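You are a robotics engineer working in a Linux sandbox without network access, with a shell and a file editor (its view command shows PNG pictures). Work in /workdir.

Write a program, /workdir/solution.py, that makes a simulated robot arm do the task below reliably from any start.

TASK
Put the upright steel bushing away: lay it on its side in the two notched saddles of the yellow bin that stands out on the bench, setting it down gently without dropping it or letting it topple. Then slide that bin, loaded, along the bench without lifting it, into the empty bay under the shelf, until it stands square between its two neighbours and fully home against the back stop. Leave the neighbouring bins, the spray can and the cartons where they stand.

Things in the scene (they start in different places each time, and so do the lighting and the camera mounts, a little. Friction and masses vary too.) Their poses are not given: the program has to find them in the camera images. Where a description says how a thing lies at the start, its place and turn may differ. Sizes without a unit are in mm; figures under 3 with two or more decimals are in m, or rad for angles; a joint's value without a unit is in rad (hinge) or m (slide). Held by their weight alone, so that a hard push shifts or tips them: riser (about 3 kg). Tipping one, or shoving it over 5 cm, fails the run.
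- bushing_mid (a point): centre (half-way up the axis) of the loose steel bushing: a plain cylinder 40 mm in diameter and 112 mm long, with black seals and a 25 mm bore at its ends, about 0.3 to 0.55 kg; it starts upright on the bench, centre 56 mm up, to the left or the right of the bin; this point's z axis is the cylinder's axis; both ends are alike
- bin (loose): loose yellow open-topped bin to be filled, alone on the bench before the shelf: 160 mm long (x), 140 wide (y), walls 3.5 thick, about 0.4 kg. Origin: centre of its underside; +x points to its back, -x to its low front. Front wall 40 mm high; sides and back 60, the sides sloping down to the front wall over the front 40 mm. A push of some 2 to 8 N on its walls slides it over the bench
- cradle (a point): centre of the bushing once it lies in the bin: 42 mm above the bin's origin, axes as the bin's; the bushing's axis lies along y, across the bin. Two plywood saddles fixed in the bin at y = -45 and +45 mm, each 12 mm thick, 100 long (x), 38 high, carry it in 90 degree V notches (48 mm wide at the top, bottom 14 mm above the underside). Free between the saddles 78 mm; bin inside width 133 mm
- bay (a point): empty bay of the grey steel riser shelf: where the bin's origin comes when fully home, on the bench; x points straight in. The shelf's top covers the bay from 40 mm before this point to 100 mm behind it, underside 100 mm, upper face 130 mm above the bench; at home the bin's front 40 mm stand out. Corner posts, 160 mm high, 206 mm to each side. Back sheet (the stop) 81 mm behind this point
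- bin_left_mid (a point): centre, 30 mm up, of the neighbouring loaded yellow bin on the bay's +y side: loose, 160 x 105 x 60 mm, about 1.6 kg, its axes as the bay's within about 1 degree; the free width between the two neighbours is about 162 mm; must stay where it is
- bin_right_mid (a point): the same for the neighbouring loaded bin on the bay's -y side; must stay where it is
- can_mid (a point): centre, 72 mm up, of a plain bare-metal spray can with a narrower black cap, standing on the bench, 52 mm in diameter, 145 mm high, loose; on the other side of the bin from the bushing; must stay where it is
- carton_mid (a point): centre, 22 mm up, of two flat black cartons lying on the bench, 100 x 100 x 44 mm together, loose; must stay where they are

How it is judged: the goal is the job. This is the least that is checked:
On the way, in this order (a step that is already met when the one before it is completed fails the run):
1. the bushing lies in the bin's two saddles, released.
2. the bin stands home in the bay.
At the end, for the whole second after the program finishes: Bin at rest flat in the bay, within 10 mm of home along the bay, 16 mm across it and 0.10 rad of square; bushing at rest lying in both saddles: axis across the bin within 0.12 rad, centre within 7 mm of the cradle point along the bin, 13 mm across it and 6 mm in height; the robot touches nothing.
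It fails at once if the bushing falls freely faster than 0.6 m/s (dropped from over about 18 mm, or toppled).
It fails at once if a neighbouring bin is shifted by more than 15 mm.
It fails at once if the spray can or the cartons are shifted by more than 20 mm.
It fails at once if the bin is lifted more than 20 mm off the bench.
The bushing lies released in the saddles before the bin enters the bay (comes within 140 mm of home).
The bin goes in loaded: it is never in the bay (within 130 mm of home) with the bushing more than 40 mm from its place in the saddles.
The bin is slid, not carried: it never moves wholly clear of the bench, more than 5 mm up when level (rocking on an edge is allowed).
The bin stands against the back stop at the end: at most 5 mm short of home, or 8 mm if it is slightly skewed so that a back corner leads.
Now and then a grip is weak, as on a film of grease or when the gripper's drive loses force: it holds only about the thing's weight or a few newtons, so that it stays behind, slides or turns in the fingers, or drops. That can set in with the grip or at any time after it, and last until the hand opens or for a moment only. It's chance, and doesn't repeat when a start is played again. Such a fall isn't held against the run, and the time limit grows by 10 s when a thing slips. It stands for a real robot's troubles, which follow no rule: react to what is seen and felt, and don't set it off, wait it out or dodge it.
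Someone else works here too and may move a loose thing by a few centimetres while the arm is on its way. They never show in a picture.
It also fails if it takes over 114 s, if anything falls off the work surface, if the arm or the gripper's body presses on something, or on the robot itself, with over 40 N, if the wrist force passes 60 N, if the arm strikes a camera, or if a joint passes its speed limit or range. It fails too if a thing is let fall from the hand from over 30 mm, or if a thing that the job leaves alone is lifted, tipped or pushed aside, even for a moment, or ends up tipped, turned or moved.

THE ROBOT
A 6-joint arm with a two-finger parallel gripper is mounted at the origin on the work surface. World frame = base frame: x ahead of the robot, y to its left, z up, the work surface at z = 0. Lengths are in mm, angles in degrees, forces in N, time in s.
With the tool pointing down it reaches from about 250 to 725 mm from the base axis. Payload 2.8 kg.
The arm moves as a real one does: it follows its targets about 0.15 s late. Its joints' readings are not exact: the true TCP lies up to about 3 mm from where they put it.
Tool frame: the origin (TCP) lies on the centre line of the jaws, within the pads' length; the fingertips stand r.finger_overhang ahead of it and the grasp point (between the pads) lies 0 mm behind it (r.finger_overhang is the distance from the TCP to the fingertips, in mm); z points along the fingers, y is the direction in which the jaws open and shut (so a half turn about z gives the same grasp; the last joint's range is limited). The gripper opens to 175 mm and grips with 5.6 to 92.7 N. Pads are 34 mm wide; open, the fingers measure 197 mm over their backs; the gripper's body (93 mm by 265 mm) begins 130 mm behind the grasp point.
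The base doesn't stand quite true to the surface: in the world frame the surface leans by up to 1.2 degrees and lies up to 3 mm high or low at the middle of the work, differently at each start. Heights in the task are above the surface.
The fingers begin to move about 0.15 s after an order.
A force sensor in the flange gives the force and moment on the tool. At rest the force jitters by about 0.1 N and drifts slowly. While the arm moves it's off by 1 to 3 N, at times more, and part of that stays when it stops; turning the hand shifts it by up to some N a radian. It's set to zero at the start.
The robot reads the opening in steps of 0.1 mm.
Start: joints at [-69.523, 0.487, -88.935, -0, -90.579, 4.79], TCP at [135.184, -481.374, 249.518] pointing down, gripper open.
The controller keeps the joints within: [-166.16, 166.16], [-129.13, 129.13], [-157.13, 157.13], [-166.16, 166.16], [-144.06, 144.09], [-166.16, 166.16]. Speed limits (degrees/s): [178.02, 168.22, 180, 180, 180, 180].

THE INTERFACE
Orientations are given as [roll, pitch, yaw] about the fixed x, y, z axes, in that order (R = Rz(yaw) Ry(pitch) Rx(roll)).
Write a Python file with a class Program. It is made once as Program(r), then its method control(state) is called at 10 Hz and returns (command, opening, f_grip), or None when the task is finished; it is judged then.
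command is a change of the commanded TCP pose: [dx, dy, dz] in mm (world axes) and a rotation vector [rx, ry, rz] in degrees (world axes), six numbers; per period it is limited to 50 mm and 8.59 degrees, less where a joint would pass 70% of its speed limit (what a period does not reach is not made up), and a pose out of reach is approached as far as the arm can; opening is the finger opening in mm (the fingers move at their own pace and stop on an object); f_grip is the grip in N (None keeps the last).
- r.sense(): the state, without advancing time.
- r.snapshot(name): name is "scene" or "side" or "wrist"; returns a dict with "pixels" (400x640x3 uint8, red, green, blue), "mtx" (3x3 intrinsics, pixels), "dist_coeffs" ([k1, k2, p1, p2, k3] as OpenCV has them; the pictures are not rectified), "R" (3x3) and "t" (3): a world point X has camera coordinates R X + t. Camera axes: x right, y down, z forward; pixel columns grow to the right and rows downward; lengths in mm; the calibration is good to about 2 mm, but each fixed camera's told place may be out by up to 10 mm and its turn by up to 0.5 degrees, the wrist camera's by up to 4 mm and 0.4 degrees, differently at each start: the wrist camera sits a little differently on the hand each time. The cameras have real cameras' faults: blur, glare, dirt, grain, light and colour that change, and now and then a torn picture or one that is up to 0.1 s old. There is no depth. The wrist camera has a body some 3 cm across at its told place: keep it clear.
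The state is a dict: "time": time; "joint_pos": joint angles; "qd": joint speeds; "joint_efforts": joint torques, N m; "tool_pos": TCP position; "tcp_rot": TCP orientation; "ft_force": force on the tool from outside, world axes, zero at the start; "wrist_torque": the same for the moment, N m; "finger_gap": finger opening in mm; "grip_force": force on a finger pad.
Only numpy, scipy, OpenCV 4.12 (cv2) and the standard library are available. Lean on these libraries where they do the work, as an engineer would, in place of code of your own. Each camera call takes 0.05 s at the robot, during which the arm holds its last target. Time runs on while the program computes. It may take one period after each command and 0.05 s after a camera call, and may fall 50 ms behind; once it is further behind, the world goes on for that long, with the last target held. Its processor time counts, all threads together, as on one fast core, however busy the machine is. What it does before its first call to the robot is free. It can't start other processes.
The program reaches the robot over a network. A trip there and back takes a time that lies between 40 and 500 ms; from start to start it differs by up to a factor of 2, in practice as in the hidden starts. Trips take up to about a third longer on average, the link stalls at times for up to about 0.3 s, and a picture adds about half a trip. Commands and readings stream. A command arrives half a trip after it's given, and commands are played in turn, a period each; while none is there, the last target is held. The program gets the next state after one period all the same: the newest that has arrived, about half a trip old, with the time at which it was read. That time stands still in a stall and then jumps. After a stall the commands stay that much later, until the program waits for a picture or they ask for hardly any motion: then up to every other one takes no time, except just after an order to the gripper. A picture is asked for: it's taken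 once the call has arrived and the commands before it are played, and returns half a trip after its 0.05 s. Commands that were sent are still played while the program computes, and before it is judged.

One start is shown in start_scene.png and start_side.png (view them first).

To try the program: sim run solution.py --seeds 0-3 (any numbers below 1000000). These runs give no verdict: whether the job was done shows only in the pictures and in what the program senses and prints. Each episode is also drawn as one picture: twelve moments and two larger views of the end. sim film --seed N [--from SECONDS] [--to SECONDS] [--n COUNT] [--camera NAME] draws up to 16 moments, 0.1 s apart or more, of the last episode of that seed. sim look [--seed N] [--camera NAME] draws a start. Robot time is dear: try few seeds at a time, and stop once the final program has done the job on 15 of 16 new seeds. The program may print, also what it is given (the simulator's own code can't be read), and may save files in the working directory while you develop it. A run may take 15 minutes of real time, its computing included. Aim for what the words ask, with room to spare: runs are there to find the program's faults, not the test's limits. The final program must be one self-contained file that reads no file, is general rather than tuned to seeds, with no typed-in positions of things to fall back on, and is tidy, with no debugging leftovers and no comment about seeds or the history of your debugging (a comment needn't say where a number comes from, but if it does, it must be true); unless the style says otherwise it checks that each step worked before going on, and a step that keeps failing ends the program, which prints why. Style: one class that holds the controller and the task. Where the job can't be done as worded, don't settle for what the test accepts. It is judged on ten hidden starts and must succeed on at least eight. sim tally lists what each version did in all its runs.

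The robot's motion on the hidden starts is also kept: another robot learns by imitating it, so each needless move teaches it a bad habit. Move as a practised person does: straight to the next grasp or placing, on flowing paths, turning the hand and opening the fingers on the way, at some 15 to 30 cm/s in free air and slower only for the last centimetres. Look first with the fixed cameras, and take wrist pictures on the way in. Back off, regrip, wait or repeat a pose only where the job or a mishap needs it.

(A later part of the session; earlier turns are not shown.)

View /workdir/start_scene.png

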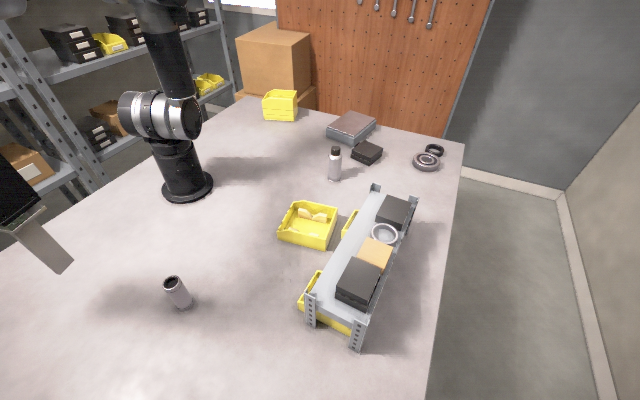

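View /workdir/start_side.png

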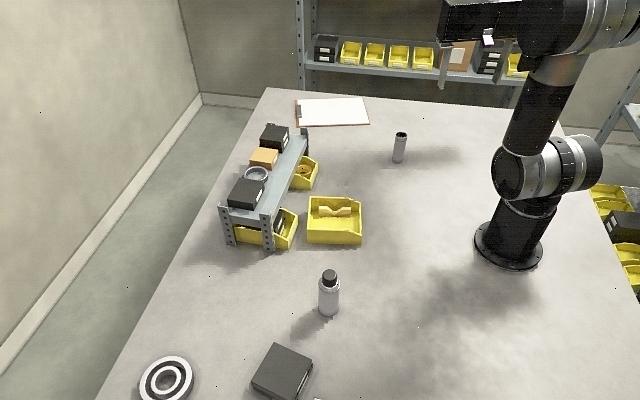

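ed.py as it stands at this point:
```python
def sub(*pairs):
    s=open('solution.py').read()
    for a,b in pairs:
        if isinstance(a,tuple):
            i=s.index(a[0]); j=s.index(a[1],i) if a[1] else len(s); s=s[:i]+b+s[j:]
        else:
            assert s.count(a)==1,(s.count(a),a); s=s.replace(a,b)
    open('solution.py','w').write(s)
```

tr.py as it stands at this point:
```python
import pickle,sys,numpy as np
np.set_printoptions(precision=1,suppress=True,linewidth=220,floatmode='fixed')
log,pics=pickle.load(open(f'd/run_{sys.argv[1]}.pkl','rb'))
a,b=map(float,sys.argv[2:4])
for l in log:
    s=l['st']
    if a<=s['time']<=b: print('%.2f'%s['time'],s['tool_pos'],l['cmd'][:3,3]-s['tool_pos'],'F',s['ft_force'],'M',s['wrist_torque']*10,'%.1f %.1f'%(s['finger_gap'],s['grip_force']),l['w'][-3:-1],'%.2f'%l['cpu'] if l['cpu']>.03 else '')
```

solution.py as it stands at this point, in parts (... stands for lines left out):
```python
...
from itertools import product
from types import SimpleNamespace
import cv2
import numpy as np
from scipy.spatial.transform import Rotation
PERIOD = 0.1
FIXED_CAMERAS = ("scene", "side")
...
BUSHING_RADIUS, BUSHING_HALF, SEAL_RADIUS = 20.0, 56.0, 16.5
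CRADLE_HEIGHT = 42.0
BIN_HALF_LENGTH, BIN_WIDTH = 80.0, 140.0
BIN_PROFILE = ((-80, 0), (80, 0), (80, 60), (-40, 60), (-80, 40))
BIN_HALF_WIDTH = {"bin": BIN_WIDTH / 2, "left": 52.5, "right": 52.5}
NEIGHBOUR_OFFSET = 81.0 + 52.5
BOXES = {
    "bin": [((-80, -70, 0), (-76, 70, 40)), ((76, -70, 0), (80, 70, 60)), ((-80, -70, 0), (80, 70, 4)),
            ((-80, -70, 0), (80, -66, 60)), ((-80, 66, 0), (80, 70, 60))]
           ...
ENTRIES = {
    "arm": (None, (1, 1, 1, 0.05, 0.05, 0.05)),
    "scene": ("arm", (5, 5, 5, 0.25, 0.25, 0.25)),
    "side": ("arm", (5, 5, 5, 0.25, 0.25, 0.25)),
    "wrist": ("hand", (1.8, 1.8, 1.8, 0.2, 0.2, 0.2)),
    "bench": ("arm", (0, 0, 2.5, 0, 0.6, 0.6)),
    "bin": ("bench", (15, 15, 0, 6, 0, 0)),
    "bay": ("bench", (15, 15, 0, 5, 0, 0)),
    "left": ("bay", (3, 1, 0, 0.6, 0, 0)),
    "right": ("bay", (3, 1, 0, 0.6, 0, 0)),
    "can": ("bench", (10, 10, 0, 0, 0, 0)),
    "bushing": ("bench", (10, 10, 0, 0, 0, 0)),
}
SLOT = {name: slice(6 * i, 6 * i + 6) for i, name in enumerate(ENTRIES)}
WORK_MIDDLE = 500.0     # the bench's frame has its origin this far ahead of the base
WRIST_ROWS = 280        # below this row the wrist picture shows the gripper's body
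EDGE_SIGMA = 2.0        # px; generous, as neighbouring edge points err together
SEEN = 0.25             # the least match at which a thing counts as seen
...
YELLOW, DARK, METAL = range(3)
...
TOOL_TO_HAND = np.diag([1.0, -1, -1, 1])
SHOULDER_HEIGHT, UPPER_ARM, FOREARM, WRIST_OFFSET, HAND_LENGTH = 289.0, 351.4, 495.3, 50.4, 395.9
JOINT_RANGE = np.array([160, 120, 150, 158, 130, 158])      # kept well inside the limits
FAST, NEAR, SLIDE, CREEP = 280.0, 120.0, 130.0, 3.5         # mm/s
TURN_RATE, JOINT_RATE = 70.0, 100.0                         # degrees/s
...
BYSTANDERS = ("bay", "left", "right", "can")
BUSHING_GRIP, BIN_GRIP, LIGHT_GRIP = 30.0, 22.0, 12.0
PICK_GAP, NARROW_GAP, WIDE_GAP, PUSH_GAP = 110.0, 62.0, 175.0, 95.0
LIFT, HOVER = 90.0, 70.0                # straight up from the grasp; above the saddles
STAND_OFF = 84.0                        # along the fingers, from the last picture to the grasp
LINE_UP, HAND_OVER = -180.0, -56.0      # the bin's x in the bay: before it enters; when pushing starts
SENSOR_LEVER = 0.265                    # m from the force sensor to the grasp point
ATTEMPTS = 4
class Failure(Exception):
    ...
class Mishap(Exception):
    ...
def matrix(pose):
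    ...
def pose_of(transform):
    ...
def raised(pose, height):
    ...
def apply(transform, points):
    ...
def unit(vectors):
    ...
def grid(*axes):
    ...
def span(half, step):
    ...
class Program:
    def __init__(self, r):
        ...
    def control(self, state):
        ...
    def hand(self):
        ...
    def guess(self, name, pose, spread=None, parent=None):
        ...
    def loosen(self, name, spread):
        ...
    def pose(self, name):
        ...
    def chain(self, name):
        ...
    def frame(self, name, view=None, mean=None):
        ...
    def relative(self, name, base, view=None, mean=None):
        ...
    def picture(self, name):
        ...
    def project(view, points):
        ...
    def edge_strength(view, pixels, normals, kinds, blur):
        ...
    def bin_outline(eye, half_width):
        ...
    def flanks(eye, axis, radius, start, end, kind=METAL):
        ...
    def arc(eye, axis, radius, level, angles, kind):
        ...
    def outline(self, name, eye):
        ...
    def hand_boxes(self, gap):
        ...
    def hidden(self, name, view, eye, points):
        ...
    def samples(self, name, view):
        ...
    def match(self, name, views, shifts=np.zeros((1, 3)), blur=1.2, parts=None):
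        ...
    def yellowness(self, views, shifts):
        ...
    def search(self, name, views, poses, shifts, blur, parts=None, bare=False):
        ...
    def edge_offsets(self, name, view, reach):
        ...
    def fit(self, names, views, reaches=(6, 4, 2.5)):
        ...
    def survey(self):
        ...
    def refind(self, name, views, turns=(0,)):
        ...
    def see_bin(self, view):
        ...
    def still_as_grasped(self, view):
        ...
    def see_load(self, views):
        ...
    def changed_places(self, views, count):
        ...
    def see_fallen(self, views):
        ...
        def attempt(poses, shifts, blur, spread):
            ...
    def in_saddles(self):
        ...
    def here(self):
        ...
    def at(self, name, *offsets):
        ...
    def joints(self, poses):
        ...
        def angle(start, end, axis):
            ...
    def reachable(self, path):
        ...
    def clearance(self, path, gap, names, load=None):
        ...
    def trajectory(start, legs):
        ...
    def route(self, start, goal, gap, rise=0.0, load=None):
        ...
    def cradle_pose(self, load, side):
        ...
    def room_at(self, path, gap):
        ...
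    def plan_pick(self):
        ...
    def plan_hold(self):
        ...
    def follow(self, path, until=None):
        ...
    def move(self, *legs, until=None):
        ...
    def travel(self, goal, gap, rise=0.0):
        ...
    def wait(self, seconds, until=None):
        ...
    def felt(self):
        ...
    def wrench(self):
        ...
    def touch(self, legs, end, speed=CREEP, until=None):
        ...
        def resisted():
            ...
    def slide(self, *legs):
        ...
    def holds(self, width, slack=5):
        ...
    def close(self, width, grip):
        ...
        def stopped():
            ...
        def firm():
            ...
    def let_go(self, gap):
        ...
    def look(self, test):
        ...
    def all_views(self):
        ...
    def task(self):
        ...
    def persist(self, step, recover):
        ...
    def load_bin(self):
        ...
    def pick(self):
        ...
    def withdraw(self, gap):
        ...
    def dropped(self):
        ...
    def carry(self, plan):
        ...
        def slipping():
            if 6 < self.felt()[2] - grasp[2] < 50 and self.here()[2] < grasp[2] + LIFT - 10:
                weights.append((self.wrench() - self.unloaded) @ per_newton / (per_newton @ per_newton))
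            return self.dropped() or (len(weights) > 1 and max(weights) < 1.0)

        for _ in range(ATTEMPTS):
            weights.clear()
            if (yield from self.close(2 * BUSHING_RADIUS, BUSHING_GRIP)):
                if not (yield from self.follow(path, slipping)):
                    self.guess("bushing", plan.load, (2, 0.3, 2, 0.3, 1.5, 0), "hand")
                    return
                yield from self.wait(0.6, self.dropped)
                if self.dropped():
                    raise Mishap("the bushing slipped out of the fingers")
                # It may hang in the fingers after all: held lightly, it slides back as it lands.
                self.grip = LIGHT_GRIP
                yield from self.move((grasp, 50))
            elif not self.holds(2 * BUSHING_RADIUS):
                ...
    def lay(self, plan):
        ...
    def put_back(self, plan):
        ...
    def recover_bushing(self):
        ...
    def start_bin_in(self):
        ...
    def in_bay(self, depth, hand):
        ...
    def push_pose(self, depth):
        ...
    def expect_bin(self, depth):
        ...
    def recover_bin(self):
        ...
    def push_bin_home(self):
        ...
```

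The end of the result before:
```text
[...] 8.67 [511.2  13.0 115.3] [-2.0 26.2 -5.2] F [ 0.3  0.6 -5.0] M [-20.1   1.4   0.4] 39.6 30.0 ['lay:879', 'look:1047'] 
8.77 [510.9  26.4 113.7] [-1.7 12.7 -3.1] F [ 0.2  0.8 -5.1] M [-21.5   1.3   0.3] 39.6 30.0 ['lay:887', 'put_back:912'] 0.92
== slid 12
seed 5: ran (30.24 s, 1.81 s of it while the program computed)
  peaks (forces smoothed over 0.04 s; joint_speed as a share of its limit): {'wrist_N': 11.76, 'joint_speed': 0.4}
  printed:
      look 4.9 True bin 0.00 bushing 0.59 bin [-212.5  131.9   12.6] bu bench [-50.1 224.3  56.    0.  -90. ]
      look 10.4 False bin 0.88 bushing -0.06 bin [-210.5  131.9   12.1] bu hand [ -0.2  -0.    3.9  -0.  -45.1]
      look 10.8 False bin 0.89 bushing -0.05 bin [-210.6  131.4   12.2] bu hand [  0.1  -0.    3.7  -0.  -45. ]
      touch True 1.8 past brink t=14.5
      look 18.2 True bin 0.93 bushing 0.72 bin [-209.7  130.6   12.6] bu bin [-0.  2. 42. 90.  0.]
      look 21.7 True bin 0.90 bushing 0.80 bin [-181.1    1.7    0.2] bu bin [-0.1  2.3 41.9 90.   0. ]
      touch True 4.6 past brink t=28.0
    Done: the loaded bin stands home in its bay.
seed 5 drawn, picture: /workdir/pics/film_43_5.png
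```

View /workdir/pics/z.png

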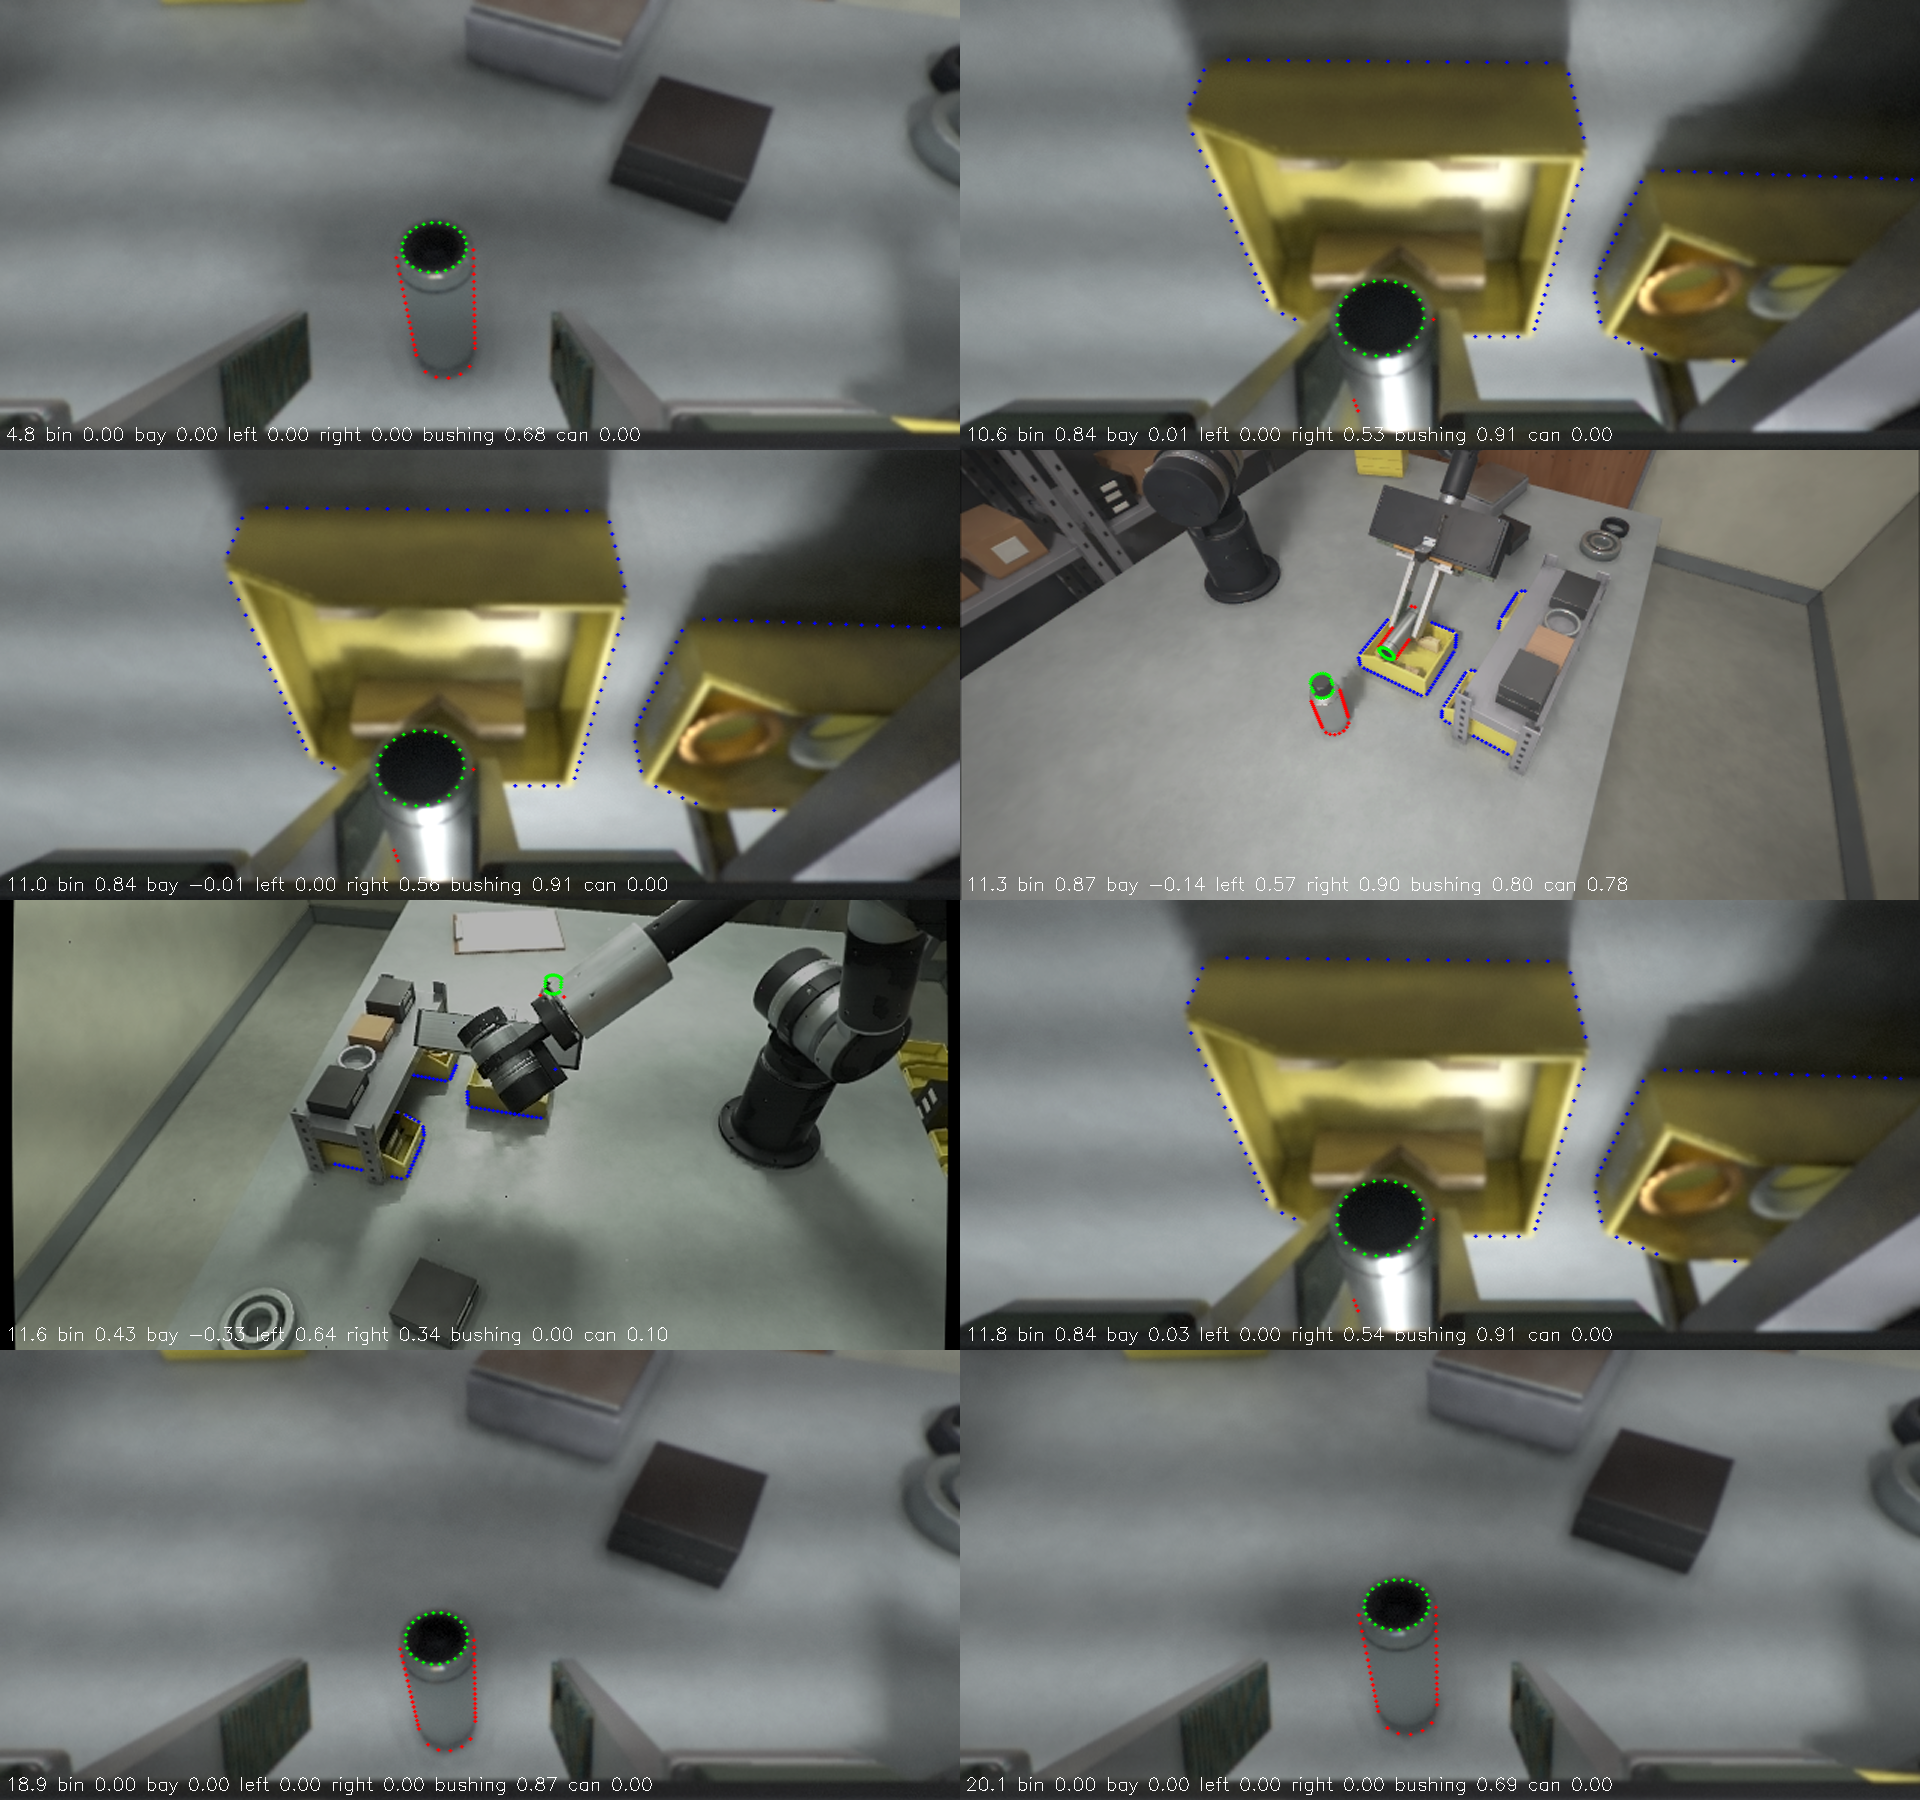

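```bash
cd /workdir; python3 - <<'E'
from ed import sub
sub(
('''            if 6 < self.felt()[2] - grasp[2] < 50 and self.here()[2] < grasp[2] + LIFT - 10:
''','''            risen = self.felt() - grasp
            if 4 < risen[2] < 55 and np.abs(risen[3:]).max() < 2:
'''),
("(len(weights) > 1 and max(weights) < 1.0)","(len(weights) > 1 and max(weights[-2:]) < 1.2)"),
('''                yield from self.move((grasp, 50))
''','''                yield from self.move((raised(grasp, self.here()[2] - grasp[2]), NEAR), (grasp, 50))
'''))
E
source inj.sh; inj 4 stay 7; python3 tr.py 4 6.5 11.5 | cut -c1-110;  inj 13 stay 0; inj 14 bin 4; inj 15 drop 23;cp d/run_15.pkl d/run_dropD.pkl
```

```text
== stay 7
seed 4: ran (33.6 s, 1.88 s of it while the program computed)
  peaks (forces smoothed over 0.04 s; joint_speed as a share of its limit): {'wrist_N': 24.66, 'joint_speed': 0.47}
  printed:
      look 4.3 True bin 0.00 bushing 0.79 bin [-231.1  -26.     1.1] bu bench [  12.2 -320.5   56.     0.   -90. ]
    8.9 s: the grip on the bushing is weak; gripping again
      look 13.5 False bin 0.86 bushing -0.07 bin [-228.4  -26.8    1. ] bu hand [ -0.3   0.    4.1   0.  -45.1]
      look 14.0 False bin 0.86 bushing -0.10 bin [-228.3  -26.8    0.9] bu hand [ -0.6  -0.    4.7   0.  -45.9]
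      touch True 2.6 past brink t=18.0
      look 21.9 True bin 0.88 bushing 0.74 bin [-228.2  -27.6    1.3] bu bin [ 0.  -0.5 42.  90.   0. ]
      look 25.0 True bin 0.87 bushing 0.78 bin [-185.5   -1.4    0.2] bu bin [ 0.  -0.7 42.  90.   0. ]
      touch True 3.3 past brink t=31.2
    Done: the loaded bin stands home in its bay.
seed 4 drawn, picture: /workdir/pics/film_44_4.png
6.57 [ 513.0 -323.6   55.9] [-0.0  0.1 46.5] F [ 0.3  2.6 -0.4] M [15.6 -0.3  0.0] 40.8 0.0 ['load_bin:808', '
6.68 [ 511.2 -323.8   61.7] [ 1.9  0.8 52.5] F [-0.1  2.0 -1.7] M [16.6 -0.7  0.5] 41.0 0.3 ['load_bin:808', '
6.78 [ 511.2 -324.2   71.4] [ 1.8  1.2 42.8] F [-0.4  2.1 -1.3] M [15.1 -0.1 -0.3] 41.0 0.0 ['carry:865', 'wai
6.88 [ 511.9 -324.7   83.4] [ 1.2  1.7 30.8] F [ 0.4  2.4 -0.4] M [14.8 -0.2 -0.2] 41.0 0.0 ['carry:865', 'wai
6.97 [ 512.1 -325.0   93.6] [ 0.9  2.0 20.6] F [ 0.7  1.7 -0.5] M [14.8 -0.1 -0.3] 41.0 0.0 ['carry:865', 'wai
7.04 [ 512.2 -324.9  102.7] [ 0.8  1.9 11.5] F [-0.1  1.8 -0.1] M [14.7  0.0 -0.4] 41.0 0.0 ['carry:865', 'wai
7.17 [ 513.3 -323.8  113.6] [-0.3  0.8  0.6] F [ 0.2  1.9 -2.1] M [19.8 -0.3 -0.1] 39.6 30.0 ['carry:865', 'wa
7.28 [ 513.0 -323.3  114.3] [ 0.0  0.3 -0.2] F [-0.3  2.0 -3.9] M [21.9  0.4 -0.7] 39.6 29.9 ['carry:865', 'wa
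7.38 [ 512.8 -323.1  114.4] [ 0.2  0.1 -0.8] F [ 0.1  2.0 -4.0] M [21.5  0.0 -0.4] 39.6 29.9 ['carry:870', 'mo
7.47 [ 512.8 -323.0  114.4] [ 0.2 -0.2 -3.3] F [ 0.2  2.1 -3.8] M [21.4  0.0 -0.4] 39.6 30.0 ['carry:870', 'mo
7.58 [ 512.8 -323.0  114.4] [ 0.2 -0.4 -7.5] F [ 0.0  2.1 -4.0] M [21.5  0.1 -0.3] 39.6 29.9 ['carry:870', 'mo
7.67 [ 512.8 -323.0  114.5] [  0.1  -0.5 -12.6] F [ 0.0  2.0 -3.7] M [21.2  0.2 -0.4] 39.7 12.0 ['carry:870', 
7.78 [ 512.9 -323.0  114.5] [  0.0  -0.5 -17.6] F [-0.1  2.0 -3.8] M [21.5  0.1 -0.4] 39.7 12.0 ['carry:870', 
7.87 [ 512.8 -323.0  114.2] [  0.1  -0.5 -22.3] F [ 0.5  2.0 -3.3] M [21.2 -0.1 -0.3] 39.7 12.0 ['carry:870', 
7.97 [ 512.9 -323.2  112.3] [  0.1  -0.3 -25.4] F [-0.5  2.2 -3.0] M [20.5  0.4 -0.8] 39.7 12.0 ['carry:870', 
8.08 [ 513.8 -323.3  107.4] [ -0.8  -0.2 -25.6] F [ 0.0  1.7 -3.1] M [21.3 -0.2 -0.2] 39.7 12.0 ['carry:870', 
8.18 [ 514.1 -325.1  106.2] [ -1.2   1.6 -29.3] F [-2.6  6.0 23.3] M [-19.8   6.4  -4.9] 39.9 12.1 ['carry:870
8.28 [ 514.6 -325.5  102.8] [ -1.7   2.0 -30.9] F [-3.6  6.5 25.1] M [-22.1   9.8  -7.4] 40.0 12.0 ['carry:870
8.37 [ 514.5 -325.4   98.6] [ -1.6   1.9 -31.7] F [-3.8  6.7 24.2] M [-22.1  10.2  -7.6] 40.0 12.0 ['carry:870
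8.47 [ 514.4 -325.2   93.0] [ -1.6   1.7 -31.1] F [-4.3  6.6 24.5] M [-22.3  11.0  -8.4] 40.0 12.1 ['carry:870
8.58 [ 514.6 -325.1   87.6] [ -1.8   1.5 -30.0] F [-2.8  6.1 24.4] M [-22.5   6.9  -5.2] 39.9 12.0 ['carry:870
8.67 [ 515.2 -324.8   83.4] [ -2.4   1.3 -28.3] F [-1.9  6.8 24.2] M [-21.9   6.3  -4.6] 39.9 12.0 ['carry:870
8.77 [ 515.6 -324.6   78.4] [ -2.8   1.1 -24.0] F [-1.5  7.3 24.0] M [-21.3   4.8  -3.6] 39.9 12.0 ['carry:870
8.88 [ 516.0 -324.4   73.0] [ -3.2   0.9 -18.6] F [-1.0  7.2 24.2] M [-21.2   3.1  -2.5] 39.9 12.0 ['carry:874
8.98 [ 516.5 -324.2   67.9] [ -3.7   0.6 -13.4] F [ 0.2  7.6 23.6] M [-21.3   0.7  -0.3] 39.7 12.0 ['carry:874
9.07 [ 516.9 -323.9   64.3] [-4.1  0.4 -9.8] F [ 1.1  7.1 24.0] M [-21.7  -0.6   1.8] 39.9 12.0 ['carry:874', 
9.18 [ 516.9 -323.9   61.9] [-4.1  0.4 -7.5] F [ 0.4  7.6 24.2] M [-21.9  -0.1   1.2] 39.9 12.0 ['let_go:774',
9.28 [ 516.9 -323.9   61.3] [-4.1  0.4 -6.8] F [ 0.4  7.6 24.8] M [-23.2   0.8   0.4] 39.9 12.0 ['let_go:774',
9.38 [ 516.9 -323.9   61.3] [-4.1  0.4 -6.8] F [ 0.1  7.2 24.7] M [-22.8   1.1   0.4] 39.9 12.0 ['let_go:774',
9.47 [ 516.9 -323.9   61.3] [-4.1  0.4 -6.8] F [ 0.1  7.1 24.4] M [-22.8   1.2   0.2] 39.9 12.0 ['let_go:774',
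9.57 [ 516.9 -323.9   61.3] [-4.1  0.4 -6.8] F [ 0.0  6.9 24.5] M [-22.8   1.2   0.2] 39.9 12.0 ['let_go:774',
9.68 [ 515.7 -322.7   57.4] [-2.9 -0.9 -2.9] F [-0.3  1.8  0.1] M [15.1  0.4 -0.5] 56.0 0.0 ['close:768', 'wai
9.78 [ 514.4 -322.6   55.8] [-1.6 -0.9 -1.4] F [0.1 1.8 0.3] M [15.0  0.3 -0.4] 61.3 0.0 ['close:768', 'wait:7
9.88 [ 513.9 -322.9   55.4] [-1.0 -0.6 -0.9] F [-0.0  1.9  0.6] M [14.8  0.1 -0.2] 61.9 0.0 ['close:768', 'wai
9.97 [ 513.4 -323.3   55.1] [-0.6 -0.2 -0.6] F [0.3 1.9 0.6] M [14.6 -0.1 -0.3] 62.0 0.0 ['close:768', 'wait:7
10.07 [ 513.0 -323.5   54.9] [-0.2 -0.0 -0.4] F [0.1 2.1 0.3] M [14.8 -0.0 -0.3] 62.0 0.0 ['close:768', 'wait:
10.18 [ 513.1 -323.6   54.8] [-0.3  0.0 -0.3] F [1.7 3.4 2.4] M [14.9 -1.5  0.9] 44.5 0.1 ['close:768', 'wait:
10.28 [ 513.1 -323.6   54.7] [-0.2  0.0  0.2] F [0.4 2.8 3.3] M [10.2 -0.9  1.1] 39.6 30.0 ['load_bin:808', 'c
10.38 [ 513.1 -323.6   54.6] [-0.2  0.0  2.2] F [0.7 2.8 3.5] M [ 9.9 -0.9  1.2] 39.6 30.0 ['load_bin:808', 'c
10.48 [ 513.1 -323.6   54.6] [-0.2  0.0  6.7] F [0.8 2.6 3.3] M [10.1 -0.9  1.2] 39.6 30.0 ['load_bin:808', 'c
10.57 [ 513.1 -323.6   54.7] [-0.2  0.0 14.2] F [0.6 2.8 3.5] M [10.1 -0.9  1.1] 39.6 30.0 ['load_bin:808', 'c
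10.67 [ 513.1 -323.6   54.6] [-0.2  0.1 24.2] F [0.7 2.8 3.3] M [10.0 -0.8  1.0] 39.6 30.0 ['load_bin:808', 'c
10.78 [ 513.0 -323.5   54.6] [-0.1  0.0 35.8] F [1.8 1.5 5.6] M [ 3.1 -3.6  3.3] 39.6 29.9 ['load_bin:808', 'c
10.87 [ 512.5 -322.9   54.7] [ 0.5 -0.6 47.7] F [ 0.0  2.1 -3.1] M [20.8 -0.4  0.1] 39.6 29.9 ['load_bin:808',
10.98 [ 510.5 -323.0   59.5] [ 2.5  0.0 54.7] F [ 0.1  2.2 -4.7] M [22.7  0.2 -0.7] 39.6 29.9 ['load_bin:808',
11.08 [ 510.4 -323.6   68.6] [ 2.7  3.4 56.1] F [-0.4  2.4 -3.9] M [22.5  0.2 -0.6] 39.6 29.9 ['load_bin:808',
11.18 [ 511.5 -324.2   80.7] [ 1.5 11.5 52.1] F [-0.1  1.3 -4.2] M [22.0 -0.0 -0.3] 39.6 29.9 ['load_bin:808',
11.28 [ 511.9 -324.8   93.3] [ 0.9 26.0 44.2] F [-0.3  1.7 -3.6] M [21.7 -0.1 -0.3] 39.6 29.9 ['load_bin:808',
11.38 [ 512.1 -324.7  104.4] [ 0.6 46.3 34.3] F [-1.0  2.3 -3.9] M [21.6  0.1 -0.4] 39.6 29.9 ['load_bin:808',
11.47 [ 512.3 -323.3  114.8] [ 0.1 70.0 22.8] F [ 0.2  1.6 -3.9] M [21.3 -0.0 -0.3] 39.6 29.9 ['load_bin:808',
== stay 0
seed 13: ran (30.72 s, 1.01 s of it while the program computed)
  peaks (forces smoothed over 0.04 s; joint_speed as a share of its limit): {'wrist_N': 12.45, 'joint_speed': 0.52}; upsets: ['bushing was moved 32 mm at 2.3 s']
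  printed:
      look 3.6 True bin 0.00 bushing 0.61 bin [-197.5   41.7    0.6] bu bench [ -55.9 -410.2   56.     0.   -90. ]
    8.1 s: the grip on the bushing is weak; gripping again
      look 12.9 True bin 0.72 bushing 0.94 bin [-196.5   42.7    0. ] bu hand [ -0.7  -0.1   3.1  -0.  -44.8]
      touch True 1.6 past brink t=15.1
      look 18.8 True bin 0.89 bushing 0.84 bin [-195.8   42.2    0.3] bu bin [-0.1 -0.9 42.  90.   0. ]
      look 21.9 True bin 0.87 bushing 0.93 bin [-180.7   -1.     0. ] bu bin [-0.1 -0.7 41.9 90.   0. ]
      touch True 3.5 past brink t=28.3
    Done: the loaded bin stands home in its bay.
seed 13 drawn, picture: /workdir/pics/film_45_13.png
== bin 4
seed 14: ran (36.04 s, 2.07 s of it while the program computed)
  peaks (forces smoothed over 0.04 s; joint_speed as a share of its limit): {'wrist_N': 12.81, 'joint_speed': 0.47}
  printed:
      look 4.2 True bin 0.84 bushing 0.85 bin [-198.8  169.5   -3.2] bu bench [  34.5 -163.4   56.     0.   -90. ]
      look 9.2 True bin 0.66 bushing 0.69 bin [-197.7  169.3   -4.2] bu hand [ -1.2  -0.    4.3  -0.  -45.5]
      touch True 4.1 past brink t=12.1
      look 16.1 True bin 0.91 bushing 0.86 bin [-198.1  168.2   -3.9] bu bin [-0.1  1.2 42.  90.   0. ]
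    18.9 s: the bin turned in the fingers; trying again
      look 24.0 True bin 0.89 bushing 0.85 bin [-184.    63.5    2.4] bu bin [-0.2  1.2 41.9 90.   0. ]
      look 27.1 True bin 0.87 bushing 0.91 bin [-180.   -0.   -0.] bu bin [-0.3  1.4 41.9 90.   0. ]
      touch True 4.7 past brink t=33.6
    Done: the loaded bin stands home in its bay.
seed 14 drawn, picture: /workdir/pics/film_46_14.png
== drop 23
seed 15: ran (32.7 s, 4.77 s of it while the program computed)
  peaks (forces smoothed over 0.04 s; joint_speed as a share of its limit): {'wrist_N': 12.75, 'joint_speed': 0.45}
  printed:
      look 5.0 True bin 0.00 bushing 0.60 bin [-190.1    7.1   17. ] bu bench [-99.7 243.4  56.    0.  -90. ]
      look 9.9 False bin 0.61 bushing 0.19 bin [-189.1    6.8   16.4] bu hand [  0.2   0.    4.   -0.  -44.9]
      look 10.3 False bin 0.64 bushing -0.07 bin [-189.     6.7   16.3] bu hand [  0.4   0.    3.9  -0.  -44.8]
    11.5 s: the bushing slipped out of the fingers; trying again
      look 20.7 True bin 0.87 bushing 0.69 bin [-185.6    7.1   16.1] bu bin [-0.1  2.8 42.  90.   0. ]
      look 23.6 True bin 0.89 bushing 0.93 bin [-178.3    2.7    0.4] bu bin [-0.1  2.5 41.9 90.   0. ]
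      touch True 6.1 past brink t=30.3
    Done: the loaded bin stands home in its bay.
seed 15 drawn, picture: /workdir/pics/film_47_15.png
```

```bash
cd /workdir; python3 tr.py 4 22.5 33 | cut -c1-125
```

View /workdir/pics/film_46_14.png

```text
22.51 [455.3  43.0 113.6] [ -0.9  -3.5 -51.5] F [ 2.5 -0.6  1.2] M [0.2 5.2 0.0] 174.9 0.0 ['start_bin_in:939', 'move:699'] 
22.60 [456.1  42.5 109.7] [ -1.8  -3.2 -59.6] F [ 2.7 -0.8  1.9] M [0.0 4.9 0.1] 174.9 0.0 ['start_bin_in:939', 'move:699'] 
22.71 [455.8  41.3  97.6] [ -1.7  -2.0 -58.4] F [ 2.7 -1.4  1.7] M [0.1 5.1 0.0] 174.9 0.0 ['start_bin_in:939', 'move:699'] 
22.81 [454.8  40.0  82.8] [ -0.7  -0.7 -50.9] F [ 1.7 -0.8  0.9] M [-0.0  5.4  0.2] 174.9 0.0 ['start_bin_in:939', 'move:699'
22.90 [454.2  39.3  70.1] [ -0.2   0.0 -41.2] F [ 2.9 -1.1  0.3] M [0.1 5.5 0.1] 174.9 0.0 ['start_bin_in:939', 'move:699'] 
23.01 [454.1  39.1  56.7] [ -0.0   0.2 -28.2] F [ 2.6 -0.5  0.4] M [0.0 5.4 0.1] 174.9 0.0 ['start_bin_in:939', 'move:699'] 
23.07 [454.0  39.1  49.9] [  0.1   0.3 -21.5] F [ 2.6 -1.0 -0.1] M [-0.0  5.4  0.1] 174.9 0.0 ['close:768', 'wait:713'] 
23.18 [453.7  39.0  38.1] [ 0.4  0.3 -9.7] F [ 2.6 -0.3 -0.2] M [0.1 5.5 0.1] 174.9 0.0 ['close:768', 'wait:713'] 
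23.30 [453.5  39.0  31.1] [ 0.6  0.3 -2.7] F [ 2.2 -0.7 -0.2] M [-0.0  5.7  0.2] 174.9 0.0 ['close:768', 'wait:713'] 
23.40 [453.8  39.1  29.2] [ 0.3  0.2 -0.8] F [ 2.4 -1.1 -0.0] M [-0.0  5.4  0.2] 174.9 0.0 ['close:768', 'wait:713'] 
23.49 [454.3  39.2  29.2] [-0.2  0.1 -0.7] F [ 2.5 -0.9  0.5] M [-0.1  5.2  0.2] 174.9 0.0 ['close:768', 'wait:713'] 
23.59 [454.4  39.2  29.2] [-0.3  0.1 -0.8] F [ 2.6 -1.0  0.5] M [-0.2  5.4  0.1] 159.3 0.0 ['close:768', 'wait:713'] 
23.70 [454.4  39.2  29.1] [ 1.3  0.9 -0.0] F [1.5 0.1 1.9] M [0.0 6.8 0.4] 140.0 22.0 ['persist:797', 'start_bin_in:944'] 
23.80 [454.4  39.2  29.1] [ 7.1  3.8 -0.1] F [1.2 0.1 2.3] M [0.4 6.8 0.5] 140.0 22.0 ['persist:797', 'start_bin_in:944'] 
23.91 [454.4  39.2  29.1] [17.2  8.8 -0.2] F [ 1.9 -0.7  2.6] M [ 0.4  5.1 -0.5] 140.0 21.6 ['persist:797', 'start_bin_in:944
24.00 [454.4  39.2  29.0] [28.8 14.6 -0.2] F [ 2.1 -1.0  2.7] M [-0.1  4.6 -0.7] 140.0 21.5 ['persist:797', 'start_bin_in:944
24.10 [454.1  39.1  28.3] [39.6 19.9  0.3] F [2.5 1.2 2.7] M [5.7 3.9 2.3] 140.0 21.5 ['persist:797', 'start_bin_in:944'] 
24.20 [455.5  39.3  27.6] [45.4 23.4  0.9] F [-0.4 -2.6  0.9] M [-2.9 10.3 -1.0] 140.0 21.5 ['persist:797', 'start_bin_in:944
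24.29 [461.8  41.8  27.9] [42.1 22.3  0.5] F [ 1.2 -2.2 -4.7] M [-3.4 10.4 -1.1] 140.0 22.0 ['persist:797', 'start_bin_in:944
24.41 [473.6  48.0  27.7] [30.8 16.4  0.6] F [ 1.0 -1.9 -1.6] M [-2.9  9.8 -1.1] 140.0 22.0 ['persist:797', 'start_bin_in:944
24.48 [482.1  52.2  27.5] [22.3 12.2  0.8] F [ 1.2 -1.7 -0.3] M [-3.1  9.2 -1.0] 140.0 22.0 ['start_bin_in:946', 'look:1048']
24.59 [492.9  57.6  27.3] [12.4  6.8  0.0] F [ 0.3 -1.4  3.2] M [-2.4  7.9 -1.5] 140.0 22.0 ['persist:797', 'start_bin_in:955
25.26 [504.0  64.3  28.3] [ 4.6  0.2 -1.1] F [ 1.8 -1.0 -7.7] M [ 1.1 16.2  0.1] 140.0 22.0 ['persist:797', 'start_bin_in:955
25.34 [504.1  64.3  28.5] [10.6  0.1 -1.4] F [ 1.8 -1.2 -7.9] M [ 1.0 16.2 -0.1] 140.0 22.0 ['persist:797', 'start_bin_in:955
25.45 [504.3  64.4  28.6] [19.2 -0.2 -1.7] F [ 1.5 -0.9 -7.7] M [ 1.1 16.6  0.1] 140.0 22.0 ['persist:797', 'start_bin_in:955
25.55 [505.0  64.5  28.2] [29.7 -1.0 -1.6] F [ 2.1 -1.3 -7.5] M [ 1.0 15.9  0.1] 140.0 22.0 ['persist:797', 'start_bin_in:955
25.64 [505.9  64.8  27.7] [41.4 -2.3 -1.3] F [ 1.7 -1.1 -8.0] M [ 0.8 17.2 -0.1] 140.0 22.0 ['persist:797', 'start_bin_in:955
25.76 [510.3  65.9  27.7] [49.9 -4.5 -1.5] F [ 0.9 -0.9 -7.3] M [ 1.5 17.4  0.4] 140.0 22.0 ['persist:797', 'start_bin_in:955
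25.86 [517.4  65.7  27.8] [55.8 -5.3 -1.8] F [ 1.2 -0.9 -7.4] M [ 1.5 17.1  0.2] 140.0 22.0 ['persist:797', 'start_bin_in:955
25.96 [527.0  64.3  27.6] [59.2 -5.0 -1.9] F [ 2.2 -1.6 -7.1] M [ 0.7 16.5 -0.1] 140.0 22.0 ['persist:797', 'start_bin_in:955
25.98 [529.6  64.0  27.5] [69.5 -5.7 -2.0] F [ 1.2 -0.7 -7.0] M [ 1.2 17.0  0.1] 140.0 22.0 ['persist:797', 'start_bin_in:955
26.16 [550.7  62.0  26.8] [60.9 -4.7 -1.5] F [ 2.2 -0.0 -7.0] M [ 1.2 16.4  0.0] 140.0 22.0 ['persist:797', 'start_bin_in:955
26.26 [563.5  60.9  26.4] [58.0 -4.4 -1.3] F [ 1.9 -1.1 -7.6] M [ 1.2 16.2  0.0] 140.0 22.0 ['persist:797', 'start_bin_in:955
26.35 [575.4  59.9  26.2] [51.3 -3.8 -1.2] F [ 1.3 -0.3 -7.4] M [ 1.6 16.4  0.2] 140.0 22.0 ['persist:797', 'start_bin_in:955
26.43 [586.6  59.2  26.0] [41.5 -3.2 -1.1] F [ 1.9 -0.4 -6.8] M [ 1.2 16.3 -0.0] 140.0 22.0 ['persist:797', 'start_bin_in:955
26.56 [603.5  58.1  25.9] [24.6 -2.2 -1.0] F [ 2.4 -1.2 -8.0] M [ 1.1 15.9  0.1] 140.0 22.0 ['let_go:774', 'wait:713'] 
26.66 [615.9  57.3  25.8] [12.2 -1.4 -0.9] F [ 3.1 -0.6 -8.0] M [ 1.4 15.0  0.2] 140.0 22.0 ['let_go:774', 'wait:713'] 
26.76 [624.0  56.5  25.4] [ 4.0 -0.5 -0.5] F [ 2.0 -0.7 -2.0] M [-3.0 12.5 -0.7] 140.0 22.0 ['let_go:774', 'wait:713'] 
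26.84 [627.5  56.1  25.3] [ 0.6 -0.1 -0.4] F [ 2.0 -0.8 -3.8] M [-1.8 11.5 -0.5] 140.0 22.0 ['let_go:774', 'wait:713'] 
26.95 [628.5  56.0  25.4] [-0.5 -0.0 -0.5] F [ 1.4 -0.6 -4.3] M [-1.3 11.3 -0.4] 140.0 22.0 ['let_go:774', 'wait:713'] 
27.06 [629.3  56.1  26.2] [-2.9 -0.1 -1.2] F [ 2.0 -0.8  0.4] M [0.1 5.4 0.1] 152.8 0.0 ['start_bin_in:958', 'move:699'] 
27.12 [629.3  56.3  26.2] [-8.9  0.1 -1.0] F [ 2.2 -0.5  0.3] M [0.4 5.3 0.3] 155.2 0.0 ['start_bin_in:958', 'move:699'] 
27.23 [628.9  56.2  26.1] [-18.9   0.7  -0.5] F [ 2.2 -0.7  0.4] M [0.2 5.4 0.1] 156.0 0.0 ['start_bin_in:958', 'move:699'] 
27.35 [628.7  56.2  26.0] [-30.6   1.4   0.1] F [ 2.5 -0.6  0.8] M [0.4 5.5 0.2] 156.0 0.0 ['start_bin_in:958', 'move:699'] 
27.45 [628.7  56.2  26.0] [-42.4   2.1   0.6] F [ 2.6 -1.0  0.9] M [0.2 5.1 0.2] 156.0 0.0 ['start_bin_in:958', 'move:699'] 
27.55 [625.7  55.5  24.9] [-49.4   3.4   2.1] F [ 3.5 -0.5  0.6] M [0.5 4.4 0.2] 156.0 0.0 ['start_bin_in:958', 'move:699'] 
27.66 [616.4  54.5  23.9] [-45.9   4.6   3.3] F [ 2.9 -1.7  0.4] M [-0.3  4.4 -0.0] 156.0 0.0 ['start_bin_in:958', 'move:699'
27.76 [605.3  55.4  24.7] [-36.2   3.9   2.6] F [ 2.4 -1.1 -0.0] M [0.3 5.1 0.2] 156.0 0.0 ['start_bin_in:958', 'move:699'] 
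27.86 [593.9  56.5  25.9] [-24.9   2.8   1.4] F [ 3.1 -1.1  0.7] M [0.2 5.1 0.2] 156.0 0.0 ['start_bin_in:960', 'wait:713'] 
27.95 [583.7  57.2  26.6] [-14.7   2.1   0.7] F [ 2.6 -0.9  0.3] M [0.3 5.5 0.2] 156.0 0.0 ['start_bin_in:960', 'wait:713'] 
28.06 [574.7  58.0  27.4] [-5.7  1.3 -0.2] F [ 1.8 -0.3 -0.2] M [0.3 5.9 0.2] 156.0 0.0 ['start_bin_in:960', 'wait:713'] 
28.16 [570.6  58.7  28.0] [-1.6  0.6 -0.7] F [ 2.1 -0.9 -0.1] M [0.2 5.8 0.3] 156.0 0.0 ['start_bin_in:960', 'wait:713'] 
28.24 [569.5  59.0  27.9] [-0.4  0.3 -0.6] F [ 2.7 -1.1  0.1] M [0.2 5.5 0.3] 156.0 0.0 ['start_bin_in:960', 'wait:713'] 
28.36 [569.2  59.0  27.6] [-0.1  0.2 -0.3] F [ 3.1 -1.2  0.2] M [-0.1  5.2  0.2] 138.5 0.0 ['start_bin_in:960', 'wait:713'] 
28.44 [569.1  59.0  27.5] [ 0.7  0.1 -0.2] F [ 3.1 -1.3 -0.1] M [-0.1  5.3  0.1] 118.3 0.0 ['touch:735', 'move:699'] 
28.55 [569.0  59.1  27.4] [ 3.8 -0.1 -0.2] F [ 2.9 -1.5  0.2] M [0.1 5.2 0.2] 98.2 0.0 ['touch:735', 'move:699'] 
28.65 [568.9  59.1  27.3] [ 9.1 -0.6 -0.1] F [ 2.9 -1.3  0.2] M [0.2 5.2 0.3] 95.3 0.0 ['touch:735', 'move:699'] 
28.75 [568.9  59.1  27.2] [15.6 -1.1 -0.1] F [ 3.0 -1.1  0.3] M [0.1 5.1 0.2] 95.1 0.0 ['touch:735', 'move:699'] 
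28.85 [568.9  59.1  27.2] [23.2 -1.7 -0.2] F [ 2.9 -1.5  0.1] M [-0.0  5.1  0.2] 95.0 0.0 ['touch:735', 'move:699'] 
28.95 [569.4  59.2  27.5] [31.2 -2.5 -0.5] F [ 1.8 -1.1  0.4] M [-0.0  6.1  0.1] 95.0 0.0 ['touch:735', 'move:699'] 
29.05 [573.4  60.1  28.4] [36.2 -4.1 -1.5] F [ 1.9 -0.5  0.5] M [0.5 5.7 0.3] 95.0 0.0 ['touch:735', 'move:699'] 
29.15 [579.5  59.6  28.5] [39.0 -4.3 -1.7] F [ 1.9 -0.2 -0.0] M [0.4 5.7 0.3] 95.0 0.0 ['touch:735', 'move:699'] 
29.26 [586.9  58.7  27.9] [39.3 -4.0 -1.2] F [-3.0 -0.8  3.1] M [ 1.6 12.5  0.6] 95.0 1.9 ['touch:735', 'move:699'] 
29.35 [594.5  57.9  27.8] [37.3 -3.7 -1.1] F [-1.2 -0.8  2.2] M [ 0.5 10.3  0.3] 95.0 1.3 ['touch:735', 'move:699'] 
29.43 [600.8  57.2  27.6] [34.6 -3.3 -1.0] F [-0.3 -0.2  2.9] M [1.1 9.7 0.4] 95.0 1.3 ['touch:735', 'move:699'] 
29.55 [611.6  55.9  27.3] [26.5 -2.2 -0.8] F [-0.2 -1.0  2.9] M [0.8 9.3 0.2] 95.0 1.3 ['touch:735', 'move:699'] 
29.66 [620.5  55.0  27.1] [19.4 -1.5 -0.5] F [ 0.2 -0.7  2.5] M [0.6 8.9 0.3] 95.0 1.3 ['touch:735', 'move:699'] 
29.73 [625.3  54.6  26.9] [15.5 -1.1 -0.3] F [ 0.3 -0.7  2.8] M [0.8 8.6 0.3] 95.0 1.2 ['touch:735', 'move:699'] 
29.86 [632.3  53.9  26.7] [ 8.8 -0.5 -0.1] F [-0.0 -0.9  3.2] M [0.4 8.9 0.0] 95.0 1.2 ['touch:735', 'move:699'] 
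29.96 [635.7  53.7  26.7] [ 5.8 -0.3 -0.1] F [ 0.2 -0.8  2.1] M [ 0.4  9.6 -0.0] 95.0 1.1 ['touch:735', 'move:699'] 
30.06 [638.1  53.5  26.7] [ 3.8 -0.2 -0.1] F [ 0.1 -0.9  1.2] M [0.4 9.9 0.0] 95.0 1.1 ['touch:735', 'move:699'] 
30.16 [639.6  53.4  26.7] [ 2.6 -0.1 -0.1] F [ 0.2 -0.7  1.1] M [0.4 9.8 0.1] 95.0 1.0 ['touch:735', 'move:699'] 
30.25 [640.4  53.4  26.7] [ 2.1 -0.1 -0.1] F [ 0.2 -0.5  0.3] M [ 0.6 10.1  0.2] 95.0 1.0 ['touch:735', 'move:699'] 
30.35 [640.9  53.4  26.7] [ 2.0 -0.1 -0.2] F [ 0.4 -0.5 -0.2] M [ 0.6 10.5 -0.0] 95.0 0.9 ['touch:735', 'move:699'] 
30.46 [641.3  53.3  26.7] [ 1.9 -0.1 -0.2] F [ 0.4 -0.6 -0.5] M [ 0.7 10.6  0.0] 95.0 0.9 ['touch:735', 'move:699'] 
30.54 [641.7  53.3  26.7] [ 1.9 -0.1 -0.2] F [ 0.2 -0.3 -0.8] M [ 0.6 10.8  0.1] 95.0 0.9 ['touch:735', 'move:699'] 
30.66 [642.1  53.3  26.7] [ 1.8 -0.1 -0.2] F [ 0.4 -0.2 -1.0] M [ 0.8 10.8  0.0] 95.0 0.9 ['touch:735', 'move:699'] 
30.73 [642.4  53.2  26.8] [ 1.9 -0.1 -0.2] F [ 0.4 -0.2 -0.7] M [ 0.8 10.7  0.1] 95.0 0.8 ['touch:735', 'move:699'] 
30.82 [642.7  53.2  26.8] [ 1.9 -0.1 -0.2] F [ 0.7 -0.5 -1.0] M [ 0.8 10.9  0.1] 95.0 0.8 ['touch:735', 'move:699'] 
30.93 [643.1  53.2  26.8] [ 1.9 -0.1 -0.2] F [ 0.4 -0.3 -1.0] M [ 0.8 11.0  0.1] 95.0 0.8 ['touch:735', 'move:699'] 
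31.02 [643.4  53.2  26.8] [ 1.9 -0.1 -0.2] F [-0.1 -0.6 -1.3] M [ 1.0 12.3  0.2] 95.0 1.1 ['touch:735', 'move:699'] 
31.15 [643.6  53.2  26.7] [ 0.0  0.1 -0.1] F [-2.4  0.1  0.8] M [ 2.5 16.1  0.4] 95.0 2.2 ['touch:1042', 'touch:738'] 
31.24 [643.7  53.2  26.6] [-1.5  0.2  0.4] F [-4.4  0.4  2.4] M [ 3.5 19.7  0.4] 95.0 3.2 ['push_bin_home:1011', 'move:699'] 
31.34 [643.7  53.2  26.6] [-6.2  0.5  3.1] F [-5.8  0.8  3.8] M [ 4.3 22.5  0.4] 95.0 4.1 ['push_bin_home:1011', 'move:699'] 
31.46 [643.9  53.3  26.6] [-13.3   1.1   9.4] F [-7.1  1.2  4.8] M [ 5.2 24.1  0.1] 95.0 4.6 ['push_bin_home:1011', 'move:699
31.55 [644.0  53.3  26.6] [-20.2   1.6  18.7] F [-6.5  1.0  4.5] M [ 4.9 22.9  0.0] 95.0 4.3 ['push_bin_home:1011', 'move:699
31.64 [643.8  53.2  26.6] [-26.1   2.2  28.5] F [-1.5  1.2  2.9] M [ 4.9 11.3  1.0] 95.0 1.8 ['push_bin_home:1011', 'move:699
31.76 [641.2  52.7  27.2] [-28.4   3.2  35.8] F [ 2.8 -0.4 -0.5] M [0.4 4.9 0.2] 95.0 0.0 ['push_bin_home:1011', 'move:699'] 
31.86 [636.7  52.4  30.9] [-26.4   3.7  36.3] F [ 3.5 -1.3 -1.1] M [0.0 4.9 0.2] 95.0 0.0 ['push_bin_home:1011', 'move:699'] 
31.93 [631.9  52.8  35.5] [-22.3   3.3  32.8] F [ 2.4 -1.5 -1.1] M [-0.1  5.6  0.1] 95.0 0.0 ['push_bin_home:1011', 'move:699
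32.05 [623.7  54.3  47.7] [-14.0   1.8  20.6] F [ 2.6 -1.0  0.2] M [0.2 5.6 0.1] 95.0 0.0 []
```

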